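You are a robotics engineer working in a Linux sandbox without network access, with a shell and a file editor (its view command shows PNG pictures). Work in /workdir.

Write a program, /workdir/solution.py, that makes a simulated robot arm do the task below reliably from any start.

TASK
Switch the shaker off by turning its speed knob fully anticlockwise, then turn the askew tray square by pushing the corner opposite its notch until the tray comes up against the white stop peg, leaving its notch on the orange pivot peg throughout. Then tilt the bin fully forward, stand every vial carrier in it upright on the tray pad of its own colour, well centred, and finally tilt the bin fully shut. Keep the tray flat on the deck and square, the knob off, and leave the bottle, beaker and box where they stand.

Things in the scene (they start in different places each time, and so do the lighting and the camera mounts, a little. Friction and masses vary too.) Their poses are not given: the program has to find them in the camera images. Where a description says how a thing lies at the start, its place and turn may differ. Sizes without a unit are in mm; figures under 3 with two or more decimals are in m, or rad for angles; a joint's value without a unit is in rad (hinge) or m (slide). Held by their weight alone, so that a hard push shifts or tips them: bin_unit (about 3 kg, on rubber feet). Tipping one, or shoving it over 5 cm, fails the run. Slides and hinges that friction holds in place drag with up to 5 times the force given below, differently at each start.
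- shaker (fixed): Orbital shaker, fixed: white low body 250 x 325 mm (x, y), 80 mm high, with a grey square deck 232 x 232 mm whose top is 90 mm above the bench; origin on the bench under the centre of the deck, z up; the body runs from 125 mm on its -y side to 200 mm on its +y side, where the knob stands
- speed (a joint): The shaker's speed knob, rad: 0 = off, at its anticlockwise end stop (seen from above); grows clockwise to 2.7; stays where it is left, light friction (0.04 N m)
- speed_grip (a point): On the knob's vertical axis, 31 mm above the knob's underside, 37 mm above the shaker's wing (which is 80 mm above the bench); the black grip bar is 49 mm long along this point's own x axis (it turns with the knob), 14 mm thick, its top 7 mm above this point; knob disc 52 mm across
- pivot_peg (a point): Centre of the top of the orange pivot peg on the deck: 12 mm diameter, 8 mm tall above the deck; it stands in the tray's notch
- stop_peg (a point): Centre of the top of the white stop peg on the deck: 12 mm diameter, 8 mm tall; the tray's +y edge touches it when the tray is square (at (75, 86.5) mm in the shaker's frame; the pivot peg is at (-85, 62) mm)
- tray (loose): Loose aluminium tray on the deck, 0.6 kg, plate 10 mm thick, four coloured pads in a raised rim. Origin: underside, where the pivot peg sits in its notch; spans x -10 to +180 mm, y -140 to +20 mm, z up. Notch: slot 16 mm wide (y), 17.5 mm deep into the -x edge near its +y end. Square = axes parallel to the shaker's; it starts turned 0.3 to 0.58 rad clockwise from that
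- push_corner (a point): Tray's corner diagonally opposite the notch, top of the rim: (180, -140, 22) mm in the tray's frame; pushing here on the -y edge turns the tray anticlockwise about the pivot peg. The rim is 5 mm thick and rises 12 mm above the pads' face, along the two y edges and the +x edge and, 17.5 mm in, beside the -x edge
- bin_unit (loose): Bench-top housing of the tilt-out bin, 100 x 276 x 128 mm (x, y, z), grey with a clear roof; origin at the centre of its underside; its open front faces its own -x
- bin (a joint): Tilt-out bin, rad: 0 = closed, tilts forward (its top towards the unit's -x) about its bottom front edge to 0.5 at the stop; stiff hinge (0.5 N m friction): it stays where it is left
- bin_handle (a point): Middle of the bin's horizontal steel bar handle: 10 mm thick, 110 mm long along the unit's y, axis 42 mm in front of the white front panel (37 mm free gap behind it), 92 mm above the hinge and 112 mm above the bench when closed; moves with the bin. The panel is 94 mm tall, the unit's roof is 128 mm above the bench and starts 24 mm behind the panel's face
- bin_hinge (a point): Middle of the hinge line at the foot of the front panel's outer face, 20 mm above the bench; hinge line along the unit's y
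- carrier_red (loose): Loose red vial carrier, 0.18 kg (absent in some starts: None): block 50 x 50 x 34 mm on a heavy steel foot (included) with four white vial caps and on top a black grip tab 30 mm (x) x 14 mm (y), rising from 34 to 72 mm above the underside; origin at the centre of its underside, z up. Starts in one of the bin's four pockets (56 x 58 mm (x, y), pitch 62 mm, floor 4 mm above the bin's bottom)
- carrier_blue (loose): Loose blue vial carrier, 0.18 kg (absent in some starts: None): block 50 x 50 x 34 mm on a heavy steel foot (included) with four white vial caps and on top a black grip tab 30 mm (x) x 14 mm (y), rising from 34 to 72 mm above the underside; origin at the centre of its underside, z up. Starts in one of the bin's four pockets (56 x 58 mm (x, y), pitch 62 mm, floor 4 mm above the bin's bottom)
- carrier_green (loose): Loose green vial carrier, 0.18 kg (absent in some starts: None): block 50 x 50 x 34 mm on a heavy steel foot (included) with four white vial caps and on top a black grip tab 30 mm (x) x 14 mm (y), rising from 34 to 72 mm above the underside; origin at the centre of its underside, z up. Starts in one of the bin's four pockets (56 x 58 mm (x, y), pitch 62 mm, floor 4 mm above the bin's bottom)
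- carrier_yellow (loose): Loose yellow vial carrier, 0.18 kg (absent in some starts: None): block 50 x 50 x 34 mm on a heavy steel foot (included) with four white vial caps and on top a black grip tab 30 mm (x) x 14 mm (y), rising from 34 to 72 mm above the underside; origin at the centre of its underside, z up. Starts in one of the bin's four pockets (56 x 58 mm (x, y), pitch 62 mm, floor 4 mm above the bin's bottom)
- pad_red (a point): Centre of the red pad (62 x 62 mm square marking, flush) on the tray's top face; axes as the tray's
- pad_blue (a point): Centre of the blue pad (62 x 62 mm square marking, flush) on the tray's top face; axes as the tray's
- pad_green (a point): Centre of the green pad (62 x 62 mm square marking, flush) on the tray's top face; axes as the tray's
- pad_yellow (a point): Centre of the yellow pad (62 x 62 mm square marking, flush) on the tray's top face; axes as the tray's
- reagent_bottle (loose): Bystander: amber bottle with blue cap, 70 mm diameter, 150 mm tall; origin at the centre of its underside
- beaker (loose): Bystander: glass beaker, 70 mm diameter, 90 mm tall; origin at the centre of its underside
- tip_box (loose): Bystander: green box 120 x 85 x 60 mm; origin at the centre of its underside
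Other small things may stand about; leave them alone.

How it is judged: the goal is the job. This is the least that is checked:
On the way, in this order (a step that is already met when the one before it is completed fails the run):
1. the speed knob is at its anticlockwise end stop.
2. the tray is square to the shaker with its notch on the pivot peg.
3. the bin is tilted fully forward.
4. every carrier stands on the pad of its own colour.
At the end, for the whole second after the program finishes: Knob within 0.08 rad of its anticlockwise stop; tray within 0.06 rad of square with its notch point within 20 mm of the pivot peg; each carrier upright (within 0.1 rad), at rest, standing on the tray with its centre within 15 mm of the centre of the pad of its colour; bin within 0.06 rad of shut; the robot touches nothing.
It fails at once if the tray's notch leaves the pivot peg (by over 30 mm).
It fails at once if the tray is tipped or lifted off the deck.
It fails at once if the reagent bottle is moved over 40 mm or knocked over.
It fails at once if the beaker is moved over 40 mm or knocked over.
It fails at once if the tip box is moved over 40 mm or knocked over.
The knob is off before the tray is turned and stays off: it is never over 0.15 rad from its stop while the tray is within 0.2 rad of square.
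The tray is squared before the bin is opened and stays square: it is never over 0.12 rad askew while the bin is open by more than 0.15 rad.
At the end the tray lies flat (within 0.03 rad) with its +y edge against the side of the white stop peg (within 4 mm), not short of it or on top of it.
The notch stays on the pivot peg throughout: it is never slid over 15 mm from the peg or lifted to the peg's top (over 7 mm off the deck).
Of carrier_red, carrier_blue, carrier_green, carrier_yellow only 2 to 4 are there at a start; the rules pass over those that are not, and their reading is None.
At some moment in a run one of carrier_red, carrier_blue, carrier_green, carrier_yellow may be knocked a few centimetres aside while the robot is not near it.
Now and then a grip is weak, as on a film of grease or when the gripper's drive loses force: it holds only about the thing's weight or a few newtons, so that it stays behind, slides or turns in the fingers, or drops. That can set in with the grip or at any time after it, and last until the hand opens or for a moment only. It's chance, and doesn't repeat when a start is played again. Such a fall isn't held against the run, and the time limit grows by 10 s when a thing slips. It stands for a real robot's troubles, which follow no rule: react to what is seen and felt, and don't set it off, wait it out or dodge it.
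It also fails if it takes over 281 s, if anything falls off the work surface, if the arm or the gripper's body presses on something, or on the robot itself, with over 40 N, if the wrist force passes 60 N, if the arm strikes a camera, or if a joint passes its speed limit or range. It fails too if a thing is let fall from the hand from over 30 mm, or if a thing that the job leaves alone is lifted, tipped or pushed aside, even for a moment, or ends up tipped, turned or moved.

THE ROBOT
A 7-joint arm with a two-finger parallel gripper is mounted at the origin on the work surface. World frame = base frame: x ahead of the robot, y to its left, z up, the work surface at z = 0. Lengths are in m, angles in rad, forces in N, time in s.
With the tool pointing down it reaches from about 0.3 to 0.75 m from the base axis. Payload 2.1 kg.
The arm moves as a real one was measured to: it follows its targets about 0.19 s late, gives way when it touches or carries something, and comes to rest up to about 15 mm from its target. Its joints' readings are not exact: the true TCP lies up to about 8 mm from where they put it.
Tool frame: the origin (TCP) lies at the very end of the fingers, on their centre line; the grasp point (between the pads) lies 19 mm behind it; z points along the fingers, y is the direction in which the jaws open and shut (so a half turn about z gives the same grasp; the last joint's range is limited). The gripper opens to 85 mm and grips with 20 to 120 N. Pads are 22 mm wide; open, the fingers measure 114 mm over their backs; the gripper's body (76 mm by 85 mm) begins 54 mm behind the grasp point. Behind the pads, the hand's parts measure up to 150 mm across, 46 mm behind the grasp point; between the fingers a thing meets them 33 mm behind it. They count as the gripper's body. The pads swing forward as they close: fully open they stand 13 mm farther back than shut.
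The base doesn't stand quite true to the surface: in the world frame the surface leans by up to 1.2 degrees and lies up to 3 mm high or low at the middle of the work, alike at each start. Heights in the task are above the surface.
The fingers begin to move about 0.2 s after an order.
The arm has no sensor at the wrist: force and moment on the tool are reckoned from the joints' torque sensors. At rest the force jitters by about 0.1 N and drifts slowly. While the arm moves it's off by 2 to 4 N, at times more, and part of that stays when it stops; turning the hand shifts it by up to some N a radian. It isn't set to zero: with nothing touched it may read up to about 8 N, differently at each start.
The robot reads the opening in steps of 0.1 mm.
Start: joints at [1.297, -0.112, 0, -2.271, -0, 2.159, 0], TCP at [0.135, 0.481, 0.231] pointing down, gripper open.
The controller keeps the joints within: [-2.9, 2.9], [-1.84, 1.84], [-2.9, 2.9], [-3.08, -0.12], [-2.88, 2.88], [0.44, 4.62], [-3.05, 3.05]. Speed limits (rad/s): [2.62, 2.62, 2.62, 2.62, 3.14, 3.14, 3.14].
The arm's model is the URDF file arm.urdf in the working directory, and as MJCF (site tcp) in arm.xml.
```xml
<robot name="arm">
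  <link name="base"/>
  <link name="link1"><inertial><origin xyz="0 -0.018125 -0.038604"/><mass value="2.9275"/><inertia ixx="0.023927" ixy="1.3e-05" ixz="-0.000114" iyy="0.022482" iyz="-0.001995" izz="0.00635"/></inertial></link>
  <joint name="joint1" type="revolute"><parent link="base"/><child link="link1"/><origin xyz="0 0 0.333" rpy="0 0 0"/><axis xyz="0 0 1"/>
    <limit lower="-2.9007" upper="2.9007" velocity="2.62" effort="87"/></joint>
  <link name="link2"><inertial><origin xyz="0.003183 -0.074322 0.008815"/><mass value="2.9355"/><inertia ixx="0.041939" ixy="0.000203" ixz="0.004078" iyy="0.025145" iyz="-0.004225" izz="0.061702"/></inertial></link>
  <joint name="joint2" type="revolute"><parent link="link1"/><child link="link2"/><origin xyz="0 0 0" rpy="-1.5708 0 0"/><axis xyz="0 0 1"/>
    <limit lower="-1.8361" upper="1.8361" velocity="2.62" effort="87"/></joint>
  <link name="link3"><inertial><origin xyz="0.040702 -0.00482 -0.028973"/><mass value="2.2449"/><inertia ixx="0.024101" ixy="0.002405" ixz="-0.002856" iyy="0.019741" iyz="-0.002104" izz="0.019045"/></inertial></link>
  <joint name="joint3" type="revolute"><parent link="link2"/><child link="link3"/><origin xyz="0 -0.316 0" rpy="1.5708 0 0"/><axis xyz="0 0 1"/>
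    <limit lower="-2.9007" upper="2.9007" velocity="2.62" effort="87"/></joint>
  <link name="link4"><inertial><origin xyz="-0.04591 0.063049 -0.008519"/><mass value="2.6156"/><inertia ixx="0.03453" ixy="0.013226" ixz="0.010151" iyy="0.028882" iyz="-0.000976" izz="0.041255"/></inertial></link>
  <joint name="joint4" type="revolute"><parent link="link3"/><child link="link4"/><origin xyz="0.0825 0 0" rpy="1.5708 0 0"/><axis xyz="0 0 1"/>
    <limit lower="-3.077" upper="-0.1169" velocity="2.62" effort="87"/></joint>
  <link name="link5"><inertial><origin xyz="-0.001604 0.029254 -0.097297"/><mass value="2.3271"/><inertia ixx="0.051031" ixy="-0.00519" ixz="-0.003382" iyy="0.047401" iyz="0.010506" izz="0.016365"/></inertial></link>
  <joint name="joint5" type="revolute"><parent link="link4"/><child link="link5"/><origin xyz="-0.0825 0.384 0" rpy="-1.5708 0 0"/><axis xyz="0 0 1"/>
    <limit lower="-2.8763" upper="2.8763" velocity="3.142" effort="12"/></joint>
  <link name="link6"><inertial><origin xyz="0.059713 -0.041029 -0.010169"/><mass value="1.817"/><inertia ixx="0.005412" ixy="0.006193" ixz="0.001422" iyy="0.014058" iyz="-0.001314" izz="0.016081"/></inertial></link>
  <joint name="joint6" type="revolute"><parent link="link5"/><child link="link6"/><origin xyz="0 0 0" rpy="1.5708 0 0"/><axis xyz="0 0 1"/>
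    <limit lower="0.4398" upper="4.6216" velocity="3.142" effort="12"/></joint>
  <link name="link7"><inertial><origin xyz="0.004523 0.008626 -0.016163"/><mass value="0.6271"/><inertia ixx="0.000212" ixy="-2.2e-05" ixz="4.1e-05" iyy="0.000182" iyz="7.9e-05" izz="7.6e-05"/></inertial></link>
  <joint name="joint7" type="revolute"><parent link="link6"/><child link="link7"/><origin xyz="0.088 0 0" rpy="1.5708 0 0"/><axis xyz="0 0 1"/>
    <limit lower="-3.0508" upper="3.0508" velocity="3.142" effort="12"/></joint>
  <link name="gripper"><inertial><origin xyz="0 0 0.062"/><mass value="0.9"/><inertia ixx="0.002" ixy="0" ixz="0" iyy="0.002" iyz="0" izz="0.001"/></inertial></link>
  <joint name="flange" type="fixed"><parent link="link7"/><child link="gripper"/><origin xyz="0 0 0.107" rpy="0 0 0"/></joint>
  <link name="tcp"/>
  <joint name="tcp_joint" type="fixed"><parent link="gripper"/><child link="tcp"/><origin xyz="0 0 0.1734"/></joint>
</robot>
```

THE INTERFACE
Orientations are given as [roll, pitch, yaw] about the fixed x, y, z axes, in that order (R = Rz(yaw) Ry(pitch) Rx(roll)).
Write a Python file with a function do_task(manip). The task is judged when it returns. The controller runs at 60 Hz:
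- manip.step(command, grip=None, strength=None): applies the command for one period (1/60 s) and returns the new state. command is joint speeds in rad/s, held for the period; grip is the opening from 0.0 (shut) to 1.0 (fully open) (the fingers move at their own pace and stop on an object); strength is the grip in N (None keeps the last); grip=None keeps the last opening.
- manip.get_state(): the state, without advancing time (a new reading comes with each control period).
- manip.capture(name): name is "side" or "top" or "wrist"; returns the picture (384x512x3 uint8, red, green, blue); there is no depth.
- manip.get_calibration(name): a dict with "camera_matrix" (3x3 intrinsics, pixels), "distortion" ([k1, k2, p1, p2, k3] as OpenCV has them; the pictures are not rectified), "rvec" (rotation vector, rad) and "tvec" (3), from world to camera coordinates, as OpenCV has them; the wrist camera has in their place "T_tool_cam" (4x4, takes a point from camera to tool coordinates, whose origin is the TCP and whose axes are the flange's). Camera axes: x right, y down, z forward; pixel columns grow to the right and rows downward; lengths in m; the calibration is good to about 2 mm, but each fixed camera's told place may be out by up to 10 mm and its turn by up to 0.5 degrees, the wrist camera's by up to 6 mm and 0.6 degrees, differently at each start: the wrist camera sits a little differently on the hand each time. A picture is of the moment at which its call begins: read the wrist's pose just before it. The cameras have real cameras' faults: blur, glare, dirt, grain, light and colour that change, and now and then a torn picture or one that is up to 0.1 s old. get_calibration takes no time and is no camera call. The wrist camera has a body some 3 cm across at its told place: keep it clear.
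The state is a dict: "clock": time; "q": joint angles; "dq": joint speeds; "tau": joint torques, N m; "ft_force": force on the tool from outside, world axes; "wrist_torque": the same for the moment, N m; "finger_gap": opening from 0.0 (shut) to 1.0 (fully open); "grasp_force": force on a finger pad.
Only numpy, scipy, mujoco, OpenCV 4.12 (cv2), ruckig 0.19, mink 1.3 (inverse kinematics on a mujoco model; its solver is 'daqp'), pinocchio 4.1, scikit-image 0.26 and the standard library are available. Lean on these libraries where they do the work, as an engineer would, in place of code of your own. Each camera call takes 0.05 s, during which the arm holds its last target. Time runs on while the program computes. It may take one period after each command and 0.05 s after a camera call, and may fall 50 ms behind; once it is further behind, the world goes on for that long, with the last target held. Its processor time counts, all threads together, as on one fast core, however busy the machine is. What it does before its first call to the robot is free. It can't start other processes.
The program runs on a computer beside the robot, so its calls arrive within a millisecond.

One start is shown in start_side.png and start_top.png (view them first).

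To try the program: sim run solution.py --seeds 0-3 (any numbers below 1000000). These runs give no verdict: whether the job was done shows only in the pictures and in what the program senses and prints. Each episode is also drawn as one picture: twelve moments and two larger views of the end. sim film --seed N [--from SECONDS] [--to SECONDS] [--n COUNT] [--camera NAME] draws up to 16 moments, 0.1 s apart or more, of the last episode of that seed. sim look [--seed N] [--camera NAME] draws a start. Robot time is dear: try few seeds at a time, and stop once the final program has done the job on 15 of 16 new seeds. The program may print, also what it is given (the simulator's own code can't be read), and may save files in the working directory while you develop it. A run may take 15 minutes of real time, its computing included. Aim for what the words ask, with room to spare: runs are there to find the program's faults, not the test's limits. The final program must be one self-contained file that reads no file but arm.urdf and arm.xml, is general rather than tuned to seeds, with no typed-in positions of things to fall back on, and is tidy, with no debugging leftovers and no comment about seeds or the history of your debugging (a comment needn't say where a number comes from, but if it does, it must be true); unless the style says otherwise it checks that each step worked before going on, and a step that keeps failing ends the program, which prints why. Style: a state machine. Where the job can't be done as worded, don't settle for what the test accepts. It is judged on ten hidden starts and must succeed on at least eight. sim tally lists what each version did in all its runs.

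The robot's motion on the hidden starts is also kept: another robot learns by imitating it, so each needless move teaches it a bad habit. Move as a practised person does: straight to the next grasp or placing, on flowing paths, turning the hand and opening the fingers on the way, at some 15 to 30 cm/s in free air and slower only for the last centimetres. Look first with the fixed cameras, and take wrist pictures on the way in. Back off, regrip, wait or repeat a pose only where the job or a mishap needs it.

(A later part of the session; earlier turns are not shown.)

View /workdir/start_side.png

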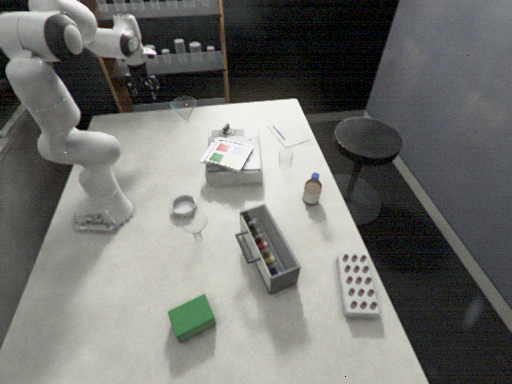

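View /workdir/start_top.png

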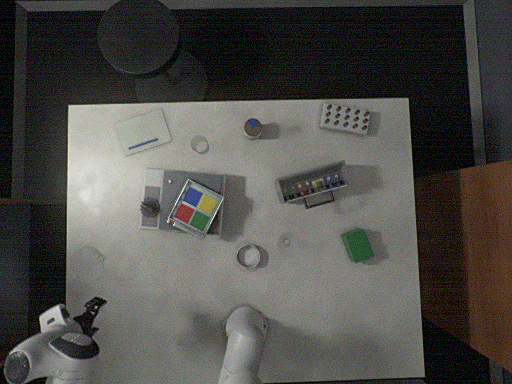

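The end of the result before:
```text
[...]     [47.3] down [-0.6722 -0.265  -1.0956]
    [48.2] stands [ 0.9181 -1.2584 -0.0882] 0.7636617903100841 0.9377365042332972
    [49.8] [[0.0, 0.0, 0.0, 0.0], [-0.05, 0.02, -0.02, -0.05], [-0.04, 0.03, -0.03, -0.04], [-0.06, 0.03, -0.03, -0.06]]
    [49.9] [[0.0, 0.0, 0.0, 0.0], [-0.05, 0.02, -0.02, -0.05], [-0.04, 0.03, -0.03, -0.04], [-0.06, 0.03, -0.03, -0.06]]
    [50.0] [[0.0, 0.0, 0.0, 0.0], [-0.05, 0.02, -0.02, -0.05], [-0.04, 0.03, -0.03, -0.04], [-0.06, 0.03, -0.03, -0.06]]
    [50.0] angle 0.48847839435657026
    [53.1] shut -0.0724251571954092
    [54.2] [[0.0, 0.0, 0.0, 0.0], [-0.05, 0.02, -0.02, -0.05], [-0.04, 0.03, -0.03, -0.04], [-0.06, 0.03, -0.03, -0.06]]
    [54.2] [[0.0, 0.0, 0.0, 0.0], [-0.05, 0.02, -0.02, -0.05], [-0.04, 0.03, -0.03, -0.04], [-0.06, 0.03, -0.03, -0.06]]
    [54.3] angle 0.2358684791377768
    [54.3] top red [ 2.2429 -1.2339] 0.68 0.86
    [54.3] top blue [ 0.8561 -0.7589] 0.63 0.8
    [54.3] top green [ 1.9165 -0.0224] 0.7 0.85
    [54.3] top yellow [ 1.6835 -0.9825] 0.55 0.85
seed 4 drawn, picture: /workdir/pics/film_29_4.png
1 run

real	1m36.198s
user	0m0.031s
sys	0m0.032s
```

```bash
cd /workdir; python dev/lg.py 4 14.2 17 5; python dev/lg.py 4 50.8 54 5;  python dev/lg.py 4 5.2 6.8 4; python dev/lg.py 4 10.0 11.2 4; sim film --seed 4 --from 51.5 --to 54 --n 8 --camera side
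```

View /workdir/pics/part_1_4.png

```text
14.20 [ 547.2 -115.2   97.3] y1.36 v  2 lag [0.3 0.1 0.2] F [-3.6 -0.9  0.3] tz-0.20 push0.0 gap26.6 gf0 open_bin/grasp/wait
14.28 [ 547.2 -115.2   97.3] y1.36 v  1 lag [0.2 0.1 0.2] F [-3.6 -0.6  0. ] tz-0.20 push0.0 gap14.8 gf0 open_bin/grasp/wait
14.37 [ 546.  -114.9   97.4] y1.36 v  4 lag [ 1.4 -0.2  0.1] F [-5.4 -0.2  0.9] tz-0.21 push0.0 gap7.8 gf59 open_bin/grasp/wait
14.45 [ 546.  -115.    97.4] y1.36 v  1 lag [ 1.4 -0.1  0.1] F [-4.2 -0.3 -0.7] tz-0.22 push0.0 gap7.8 gf59 open_bin/swing
14.53 [ 546.  -115.    97.3] y1.36 v  2 lag [ 1.4 -0.2  0.1] F [-4.2 -0.3 -0.5] tz-0.22 push0.0 gap7.8 gf59 open_bin/swing
14.62 [ 546.  -115.    97.3] y1.36 v  4 lag [ 0.3  0.1 -0.3] F [-3.6 -0.   1.4] tz-0.22 push0.0 gap7.8 gf59 open_bin/swing
14.70 [ 546.2 -114.9   97.2] y1.36 v  4 lag [-2.6  0.6 -1.7] F [-1.5  0.4  1.3] tz-0.22 push0.2 gap7.8 gf59 open_bin/swing
14.78 [ 546.5 -114.8   97.1] y1.36 v  4 lag [-6.   1.1 -3.4] F [ 0.  -0.5  1.2] tz-0.24 push0.9 gap7.8 gf59 open_bin/swing
14.87 [ 546.8 -114.6   97.1] y1.36 v  5 lag [-9.1  1.6 -5.3] F [ 1.3 -0.5  2.2] tz-0.24 push2.1 gap7.8 gf59 open_bin/swing
14.95 [ 547.  -114.6   96.9] y1.36 v  4 lag [-12.2   2.1  -7.2] F [ 3.1 -1.2  2.9] tz-0.24 push3.9 gap7.8 gf59 open_bin/swing
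15.03 [ 546.5 -114.2   96.6] y1.36 v 20 lag [-14.8   2.6  -9.2] F [ 4.2 -2.   4. ] tz-0.27 push5.7 gap7.8 gf59 open_bin/swing
15.12 [ 544.3 -113.5   95.3] y1.36 v 41 lag [-15.6   2.6 -10.3] F [ 4.7 -2.2  5.4] tz-0.26 push7.5 gap7.8 gf59 open_bin/swing
15.20 [ 541.  -112.5   93.3] y1.36 v 49 lag [-15.2   2.2 -10.8] F [ 4.9 -1.4  6.6] tz-0.23 push9.3 gap7.8 gf60 open_bin/swing
15.28 [ 537.5 -111.5   91. ] y1.36 v 53 lag [-14.3   1.8 -11.1] F [ 5.2 -0.8  6.8] tz-0.21 push11.1 gap7.8 gf60 open_bin/swing
15.37 [ 533.9 -110.5   88.4] y1.36 v 52 lag [-13.2   1.3 -11.1] F [ 4.8 -0.6  9.4] tz-0.24 push12.9 gap7.8 gf60 open_bin/swing
15.45 [ 530.4 -109.5   85.7] y1.36 v 53 lag [-12.1   0.7 -11. ] F [ 4.7 -0.1 11.1] tz-0.23 push14.7 gap7.8 gf60 open_bin/swing
15.53 [ 527.1 -108.4   82.8] y1.36 v 51 lag [-10.9   0.2 -10.6] F [ 5.1 -0.7 11.2] tz-0.22 push16.5 gap7.8 gf60 open_bin/swing
15.62 [ 524.3 -107.6   80.2] y1.36 v 43 lag [-9.5 -0.3 -9.8] F [ 4.4 -0.3 13.1] tz-0.22 push18.3 gap7.8 gf60 open_bin/swing
15.70 [ 522.1 -107.    77.9] y1.36 v 38 lag [-8.2 -0.7 -8.8] F [ 3.7 -0.1 15.3] tz-0.22 push20.1 gap7.8 gf60 open_bin/swing
15.78 [ 519.7 -106.3   75.5] y1.36 v 39 lag [-6.9 -1.2 -7.8] F [ 3.9  0.1 15.7] tz-0.22 push21.8 gap7.8 gf60 open_bin/swing
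15.87 [ 517.8 -105.7   73.2] y1.36 v 33 lag [-5.9 -1.6 -7. ] F [ 4.8 -0.4 15.2] tz-0.27 push23.2 gap7.8 gf60 open_bin/swing
15.95 [ 515.9 -105.2   71. ] y1.36 v 36 lag [-5.1 -1.9 -6.2] F [ 5.6 -0.1 15.1] tz-0.20 push24.5 gap7.8 gf60 open_bin/swing
16.03 [ 513.3 -104.4   68.2] y1.36 v 57 lag [-3.8 -2.3 -5.2] F [ 5.7 -0.2 14. ] tz-0.21 push25.6 gap7.8 gf59 open_bin/swing
16.12 [ 510.9 -103.7   64.6] y1.36 v 39 lag [-1.9 -2.9 -2.8] F [ 3.1  0.5 18.2] tz-0.19 push26.3 gap7.8 gf60 open_bin/swing
16.20 [ 509.  -103.2   62.4] y1.36 v 37 lag [-1.  -3.3 -2.2] F [ 3.   0.1 17.1] tz-0.28 push26.7 gap7.8 gf61 open_bin/swing
16.28 [ 506.2 -102.4   58.8] y1.36 v 63 lag [ 0.7 -3.7 -0.3] F [ 1.3 -0.1 16.7] tz-0.33 push0.0 gap7.8 gf62 open_bin/release/wait
16.37 [ 504.4 -101.9   56.3] y1.36 v  8 lag [ 2.8 -4.3  2.2] F [-1.3  0.  15.1] tz-0.32 push0.0 gap7.8 gf61 open_bin/release/wait
16.45 [ 509.3 -102.8   62.1] y1.36 v175 lag [-0.1 -2.9 -1. ] F [-3.3 -0.5 12.7] tz-0.36 push0.0 gap9.2 gf16 open_bin/release/wait
16.53 [ 513.8 -103.7   69.3] y1.37 v 27 lag [-5.7 -0.4 -8.3] F [-2.8 -0.2  3.2] tz-0.26 push0.0 gap21.0 gf0 open_bin/run
16.62 [ 512.7 -103.4   68.8] y1.37 v 47 lag [-5.   0.4 -8.4] F [-3.2  0.5 -0.6] tz-0.17 push0.0 gap26.0 gf0 open_bin/run
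16.70 [ 509.2 -102.7   65.2] y1.37 v 77 lag [-2.2 -0.1 -4. ] F [-3.4 -0.3 -1.1] tz-0.23 push0.0 gap26.0 gf0 open_bin/run
16.78 [ 505.6 -102.    63.8] y1.37 v 27 lag [ 1.6 -0.8  2.2] F [-0.9 -1.4 -3.5] tz-0.28 push0.0 gap26.0 gf2 open_bin/run
16.87 [ 505.  -101.8   69.3] y1.37 v111 lag [-0.2 -0.4  5.9] F [-3.1 -1.3 -4. ] tz-0.31 push0.0 gap26.0 gf0 open_bin/run
16.95 [ 503.4 -101.5   81.9] y1.37 v189 lag [-1.7 -0.2  6.8] F [-4.1 -1.  -3.3] tz-0.33 push0.0 gap26.0 gf0 open_bin/run
50.80 [ 486.8 -103.    78.3] y-0.21 v 87 lag [ 0.1  1.2 -1.4] F [-3.5  2.1 -1.1] tz-0.18 push0.0 gap0.0 gf0 shut_bin/run
50.88 [ 487.2 -103.1   71. ] y-0.21 v 83 lag [-0.5  1.2 -1.4] F [-2.4  2.  -1.8] tz-0.16 push0.0 gap0.0 gf0 shut_bin/run
50.97 [ 487.  -103.1   65.4] y-0.21 v 47 lag [-0.3  1.2 -0.3] F [-2.7  2.5 -2.2] tz-0.19 push0.0 gap0.0 gf0 shut_bin/run
51.05 [ 487.2 -103.1   63.3] y-0.21 v 27 lag [1.1 0.9 0.7] F [-2.8  2.1 -2. ] tz-0.15 push0.0 gap0.0 gf0 shut_bin/run
51.13 [ 491.1 -103.9   64.1] y-0.21 v 59 lag [0.7 1.  0.1] F [-2.6  2.6 -1.7] tz-0.18 push0.0 gap0.0 gf0 shut_bin/run
51.22 [ 492.9 -104.3   64.6] y-0.21 v  3 lag [ 0.8  1.  -0.6] F [-4.6  3.2 -0.6] tz-0.21 push0.0 gap0.0 gf2 shut_bin/swing
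51.30 [ 492.8 -104.2   64.6] y-0.21 v  2 lag [ 1.8  0.8 -0.6] F [-4.8  3.2 -1. ] tz-0.23 push0.1 gap0.0 gf1 shut_bin/swing
51.38 [ 492.9 -104.2   64.9] y-0.21 v  7 lag [2.5 0.6 0.3] F [-5.4  3.1 -1.9] tz-0.24 push0.3 gap0.0 gf1 shut_bin/swing
51.47 [ 492.9 -104.3   65.7] y-0.21 v 11 lag [4.5 0.1 2. ] F [-5.6  3.6 -4.1] tz-0.24 push0.9 gap0.0 gf1 shut_bin/swing
51.55 [ 493.  -104.3   66.7] y-0.21 v 11 lag [ 6.9 -0.4  3.9] F [-6.6  3.6 -5. ] tz-0.22 push2.2 gap0.0 gf2 shut_bin/swing
51.63 [ 493.1 -104.3   67.7] y-0.21 v 12 lag [ 9.3 -0.9  5.6] F [-7.3  3.5 -6.2] tz-0.19 push4.2 gap0.0 gf2 shut_bin/swing
51.72 [ 493.7 -104.4   68.8] y-0.21 v 15 lag [11.5 -1.3  7.1] F [-9.4  3.1 -6.4] tz-0.18 push6.9 gap0.0 gf4 shut_bin/swing
51.80 [ 494.4 -104.6   70.4] y-0.21 v 26 lag [13.5 -1.8  8.1] F [-12.5   2.2  -5.1] tz-0.14 push9.5 gap0.0 gf5 shut_bin/swing
51.88 [ 495.6 -104.9   72.8] y-0.21 v 35 lag [15.1 -2.1  8.3] F [-15.9   2.3  -3.3] tz-0.15 push12.0 gap0.0 gf7 shut_bin/swing
51.97 [ 498.4 -105.5   76. ] y-0.21 v 66 lag [15.8 -2.3  7.6] F [-16.6   5.   -2.5] tz-0.22 push14.2 gap-0.0 gf7 shut_bin/swing
52.05 [ 503.4 -106.5   80. ] y-0.21 v 90 lag [14.2 -1.9  6. ] F [-17.7   5.   -2. ] tz-0.19 push15.9 gap-0.0 gf7 shut_bin/swing
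52.13 [ 509.9 -107.9   84.5] y-0.21 v101 lag [10.8 -1.2  3.7] F [-17.7   5.2  -1.1] tz-0.19 push17.2 gap-0.0 gf7 shut_bin/swing
52.22 [ 516.7 -109.4   88.9] y-0.21 v 97 lag [ 7.  -0.4  1.2] F [-17.3   5.5  -0.9] tz-0.21 push17.8 gap-0.0 gf7 shut_bin/swing
52.30 [ 522.9 -110.7   92.7] y-0.21 v 79 lag [ 3.4  0.4 -1. ] F [-17.1   4.4  -0. ] tz-0.15 push17.8 gap-0.0 gf7 shut_bin/swing
52.38 [ 527.4 -111.7   95.4] y-0.21 v 47 lag [ 0.6  1.  -2.8] F [-17.3   4.5   0.8] tz-0.17 push17.4 gap-0.0 gf7 shut_bin/swing
52.47 [ 529.5 -112.1   96.9] y-0.21 v 22 lag [-0.4  1.2 -3.8] F [-16.8   4.9   0.7] tz-0.18 push16.9 gap-0.0 gf7 shut_bin/swing
52.55 [ 530.2 -112.2   97.8] y-0.21 v  9 lag [ 0.3  1.  -3.9] F [-17.6   4.5   0.5] tz-0.17 push16.5 gap-0.0 gf7 shut_bin/swing
52.63 [ 530.5 -112.3   98.3] y-0.21 v  5 lag [ 1.6  0.7 -3.7] F [-17.9   4.1   0.8] tz-0.16 push16.3 gap-0.0 gf7 shut_bin/swing
52.72 [ 530.8 -112.4   98.8] y-0.21 v  8 lag [ 2.9  0.4 -3.4] F [-18.3   3.2   1.7] tz-0.13 push16.3 gap-0.0 gf8 shut_bin/swing
52.80 [ 531.2 -112.5   99.4] y-0.21 v 10 lag [ 4.3  0.2 -3.3] F [-18.8   3.1   2.5] tz-0.13 push16.5 gap-0.0 gf8 shut_bin/swing
52.88 [ 531.8 -112.6  100.3] y-0.21 v 16 lag [ 5.4 -0.1 -3.4] F [-19.8   3.4   3.2] tz-0.16 push16.9 gap-0.0 gf8 shut_bin/swing
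52.97 [ 532.6 -112.8  101.5] y-0.21 v 21 lag [ 6.3 -0.2 -4. ] F [-20.7   3.4   3.2] tz-0.17 push17.5 gap-0.0 gf9 shut_bin/swing
53.05 [ 534.8 -113.3  103. ] y-0.21 v 40 lag [ 6.2 -0.2 -4.7] F [-20.2   3.8   2.8] tz-0.15 push18.0 gap-0.0 gf8 shut_bin/swing
53.13 [ 537.9 -113.9  104.5] y-0.21 v 43 lag [ 4.9  0.  -5.6] F [-19.5   4.4   2.4] tz-0.13 push0.0 gap-0.0 gf8 shut_bin/wait
53.22 [ 540.8 -114.6  106. ] y-0.21 v 32 lag [ 2.3  0.6 -6.9] F [-17.5   5.2   2.1] tz-0.19 push0.0 gap-0.0 gf6 shut_bin/wait
53.30 [ 541.4 -114.7  107.1] y-0.21 v 10 lag [-1.   1.1 -7.5] F [-11.6   4.3  -1.5] tz-0.23 push0.0 gap-0.0 gf2 shut_bin/run
53.38 [ 539.  -114.2  107.5] y-0.21 v 71 lag [-5.1  1.6 -6.2] F [-6.   3.1 -2.6] tz-0.18 push0.0 gap0.0 gf1 shut_bin/run
53.47 [ 529.1 -112.1  104.4] y-0.21 v123 lag [-2.2  0.7 -0.2] F [-4.3  2.5 -2.2] tz-0.14 push0.0 gap0.0 gf0 shut_bin/run
53.55 [ 524.6 -111.1  105.7] y-0.21 v 65 lag [ 1.8 -0.3  6.1] F [-4.3  2.9 -1.9] tz-0.19 push0.0 gap0.0 gf0 shut_bin/run
53.63 [ 526.3 -111.4  115.3] y-0.21 v168 lag [ 0.5 -0.1  8.3] F [-3.8  2.8 -3.1] tz-0.21 push0.0 gap0.0 gf0 shut_bin/run
53.72 [ 528.1 -111.8  132.3] y-0.21 v240 lag [-1.3  0.3  6.8] F [-3.9  2.7 -3.7] tz-0.23 push0.0 gap0.0 gf0 shut_bin/run
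53.80 [ 529.1 -112.1  153.4] y-0.21 v259 lag [-2.2  0.5  2.5] F [-3.7  2.7 -2.4] tz-0.22 push0.0 gap0.0 gf0 shut_bin/run
53.88 [ 529.1 -112.1  174. ] y-0.21 v230 lag [-2.2  0.5 -2. ] F [-3.2  2.6 -1.2] tz-0.21 push0.0 gap0.0 gf0 shut_bin/run
53.97 [ 528.5 -111.9  190.6] y-0.21 v164 lag [-1.5  0.4 -4.7] F [-3.2  2.3 -1.1] tz-0.19 push0.0 gap0.0 gf0 shut_bin/run
5.20 [526.5 391.  111.6] y2.19 v  2 lag [ 3.4 -1.7  1.2] F [-7.2 -3.9  2.2] tz-0.16 push0.0 gap12.9 gf48 turn_knob/run
5.27 [526.4 390.9 111.6] y2.30 v  1 lag [ 3.5 -1.6  1.2] F [-7.2 -4.7  2.8] tz-0.19 push0.0 gap12.9 gf48 turn_knob/run
5.33 [526.3 390.8 111.6] y2.40 v  3 lag [ 3.6 -1.5  1.2] F [-6.9 -4.5  2.5] tz-0.15 push0.0 gap12.9 gf48 turn_knob/run
5.40 [526.2 390.7 111.6] y2.51 v  2 lag [ 3.7 -1.5  1.2] F [-6.7 -4.1  2.3] tz-0.11 push0.0 gap12.9 gf48 turn_knob/run
5.47 [526.1 390.7 111.6] y2.61 v  1 lag [ 3.7 -1.4  1.2] F [-6.  -4.6  2.5] tz-0.09 push0.0 gap12.9 gf48 turn_knob/run
5.53 [526.1 390.6 111.6] y2.71 v  1 lag [ 3.8 -1.3  1.2] F [-5.8 -5.2  2.3] tz-0.11 push0.0 gap12.9 gf48 turn_knob/run
5.60 [526.1 390.4 111.5] y2.80 v  1 lag [ 3.8 -1.2  1.2] F [-5.9 -4.7  1.6] tz-0.07 push0.0 gap12.9 gf48 turn_knob/run
5.67 [526.  390.4 111.5] y2.86 v  1 lag [ 3.9 -1.1  1.2] F [-5.9 -4.9  1.6] tz-0.07 push0.0 gap12.9 gf48 turn_knob/run
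5.73 [526.  390.3 111.5] y2.90 v  1 lag [ 3.9 -1.   1.2] F [-5.7 -4.5  2.2] tz-0.06 push0.0 gap12.9 gf48 turn_knob/run
5.80 [526.1 390.3 111.5] y2.93 v  1 lag [ 3.8 -1.   1.2] F [-6.  -4.3  1.7] tz-0.04 push0.0 gap12.9 gf48 turn_knob/run
5.87 [526.  390.2 111.5] y2.96 v  1 lag [ 3.9 -0.9  1.3] F [-5.4 -4.7  2.1] tz-0.07 push0.0 gap12.9 gf48 turn_knob/run
5.93 [526.  390.2 111.5] y2.99 v  1 lag [ 3.9 -0.9  1.3] F [-6.1 -4.5  2.5] tz-0.05 push0.0 gap12.9 gf48 turn_knob/run
6.00 [526.  390.2 111.5] y3.01 v  1 lag [ 3.9 -0.8  1.3] F [-6.  -4.7  2.2] tz-0.06 push0.0 gap12.9 gf48 turn_knob/run
6.07 [526.1 390.2 111.6] y3.03 v  1 lag [ 3.9 -0.8  1.3] F [-5.3 -4.3  1.5] tz-0.06 push0.0 gap12.9 gf48 turn_knob/run
6.13 [526.  390.1 111.6] y3.05 v  1 lag [ 3.9 -0.8  1.2] F [-5.3 -4.6  1.3] tz-0.11 push0.0 gap12.9 gf49 turn_knob/run
6.20 [526.1 390.1 111.6] y3.07 v  2 lag [ 3.9 -0.8  1.3] F [-5.2 -4.7  1.4] tz-0.45 push0.0 gap13.0 gf54 turn_knob/run
6.27 [526.1 390.1 111.6] y3.08 v  1 lag [ 3.9 -0.8  1.2] F [-5.1 -4.6  2.4] tz-0.77 push0.0 gap13.0 gf59 turn_knob/release/wait
6.33 [526.  390.1 111.6] y3.09 v  1 lag [ 3.9 -0.7  1.2] F [-5.5 -4.9  3.1] tz-1.03 push0.0 gap13.0 gf63 turn_knob/release/wait
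6.40 [525.9 390.  111.6] y3.08 v  1 lag [ 3.6 -0.6  1.1] F [-4.9 -4.8  3. ] tz-1.11 push0.0 gap13.0 gf61 turn_knob/release/wait
6.47 [525.6 390.1 111.3] y3.07 v  4 lag [ 2.7 -0.4  1. ] F [-2.6 -2.5  0.2] tz-0.51 push0.0 gap18.9 gf0 turn_knob/release/wait
6.53 [525.3 390.4 111.2] y3.07 v  6 lag [ 1.7 -0.4  0.7] F [-1.2 -1.5 -0.1] tz-0.19 push0.0 gap28.8 gf0 turn_knob/run
6.60 [525.3 390.5 111.3] y3.06 v  4 lag [ 0.9 -0.3  0.4] F [-0.9 -1.1 -0. ] tz-0.08 push0.0 gap38.6 gf0 turn_knob/run
6.67 [525.5 390.7 111.6] y3.07 v 15 lag [ 0.7 -0.5  0.7] F [-0.6 -1.5 -0.4] tz-0.06 push0.0 gap48.4 gf0 turn_knob/run
6.73 [526.3 391.3 113.5] y3.07 v 49 lag [ 0.  -1.   1.5] F [ 0.  -1.5 -1.3] tz-0.07 push0.0 gap50.0 gf0 turn_knob/run
6.80 [527.2 392.  118.1] y3.07 v 96 lag [-0.9 -1.7  2.2] F [-0.  -1.1 -2. ] tz-0.06 push0.0 gap50.0 gf0 turn_knob/run
10.00 [562.6  94.1 102.7] y1.16 v106 lag [ 0.   2.2 -1.9] F [-4.9 -2.2 -1.2] tz-0.23 push1.7 gap-0.0 gf1 push_tray/swing
10.07 [568.8  97.5 102.8] y1.19 v106 lag [-0.2  1.9 -2. ] F [-5.4 -1.7 -1.2] tz-0.26 push1.8 gap-0.0 gf1 push_tray/swing
10.13 [574.8 101.2 102.9] y1.22 v106 lag [-0.3  1.6 -2. ] F [-5.2 -2.2 -0.9] tz-0.25 push1.9 gap-0.0 gf1 push_tray/swing
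10.20 [580.6 105.1 102.9] y1.25 v105 lag [-0.4  1.3 -2. ] F [-4.8 -1.6 -0.4] tz-0.23 push2.0 gap-0.0 gf1 push_tray/swing
10.27 [586.6 108.9 103. ] y1.29 v107 lag [-0.6  1.  -2.1] F [-4.7 -2.8 -1. ] tz-0.27 push2.0 gap-0.0 gf1 push_tray/swing
10.33 [592.4 112.6 103. ] y1.32 v101 lag [-1.   1.2 -2.1] F [-4.9 -2.9 -0.7] tz-0.27 push2.0 gap-0.0 gf1 push_tray/swing
10.40 [598.  116.5 103.1] y1.35 v102 lag [-1.1  1.2 -2.1] F [-4.7 -3.4 -0.7] tz-0.28 push2.0 gap-0.0 gf1 push_tray/swing
10.47 [603.2 120.4 103.1] y1.38 v 92 lag [-1.4  1.2 -2.2] F [-4.2 -2.9 -0.2] tz-0.25 push2.0 gap-0.0 gf1 push_tray/swing
10.53 [607.5 123.7 103.2] y1.40 v 65 lag [-2.2  0.9 -2.2] F [-3.9 -2.1 -0.5] tz-0.23 push1.9 gap-0.0 gf1 push_tray/swing
10.60 [610.1 125.9 103.2] y1.42 v 37 lag [-2.5  0.7 -2.3] F [-3.6 -1.9 -1. ] tz-0.22 push1.7 gap-0.0 gf1 push_tray/swing
10.67 [611.6 127.  103.2] y1.43 v 20 lag [-2.5  0.9 -2.2] F [-3.6 -2.4 -1.3] tz-0.22 push1.5 gap-0.0 gf1 push_tray/swing
10.73 [612.4 127.7 103.2] y1.43 v 15 lag [-1.9  1.4 -2.2] F [-4.2 -2.6 -1.6] tz-0.24 push1.3 gap-0.0 gf1 push_tray/swing
10.80 [613.  128.2 103.3] y1.44 v  3 lag [-1.3  2.  -2.2] F [-5.3 -4.1 -0.9] tz-0.26 push1.3 gap-0.0 gf2 push_tray/swing
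10.87 [613.1 128.2 103.3] y1.45 v  1 lag [-0.1  3.2 -2.3] F [-5.8 -5.1 -0.5] tz-0.25 push1.4 gap-0.0 gf2 push_tray/swing
10.93 [613.2 128.2 103.3] y1.46 v  3 lag [ 1.1  4.4 -2.3] F [-6.2 -5.3 -0.1] tz-0.22 push0.0 gap-0.0 gf3 push_tray/wait
11.00 [613.7 127.9 103.5] y1.46 v 11 lag [ 1.4  5.2 -2.4] F [-5.7 -4.5 -1.4] tz-0.20 push0.0 gap-0.0 gf1 push_tray/wait
11.07 [615.3 127.3 104.6] y1.46 v 45 lag [-0.1  4.8 -2.9] F [-4.9 -1.8 -1.7] tz-0.20 push0.0 gap-0.0 gf0 push_tray/run
11.13 [616.2 125.4 105.8] y1.46 v 42 lag [-2.2  3.  -3.7] F [-4.4 -0.2 -1.1] tz-0.21 push0.0 gap0.0 gf0 push_tray/run
11.20 [615.  122.7 106. ] y1.45 v 45 lag [-2.3  1.5 -3. ] F [-4.  -0.1 -0.9] tz-0.19 push0.0 gap0.0 gf0 push_tray/run
picture: /workdir/pics/part_1_4.png
```

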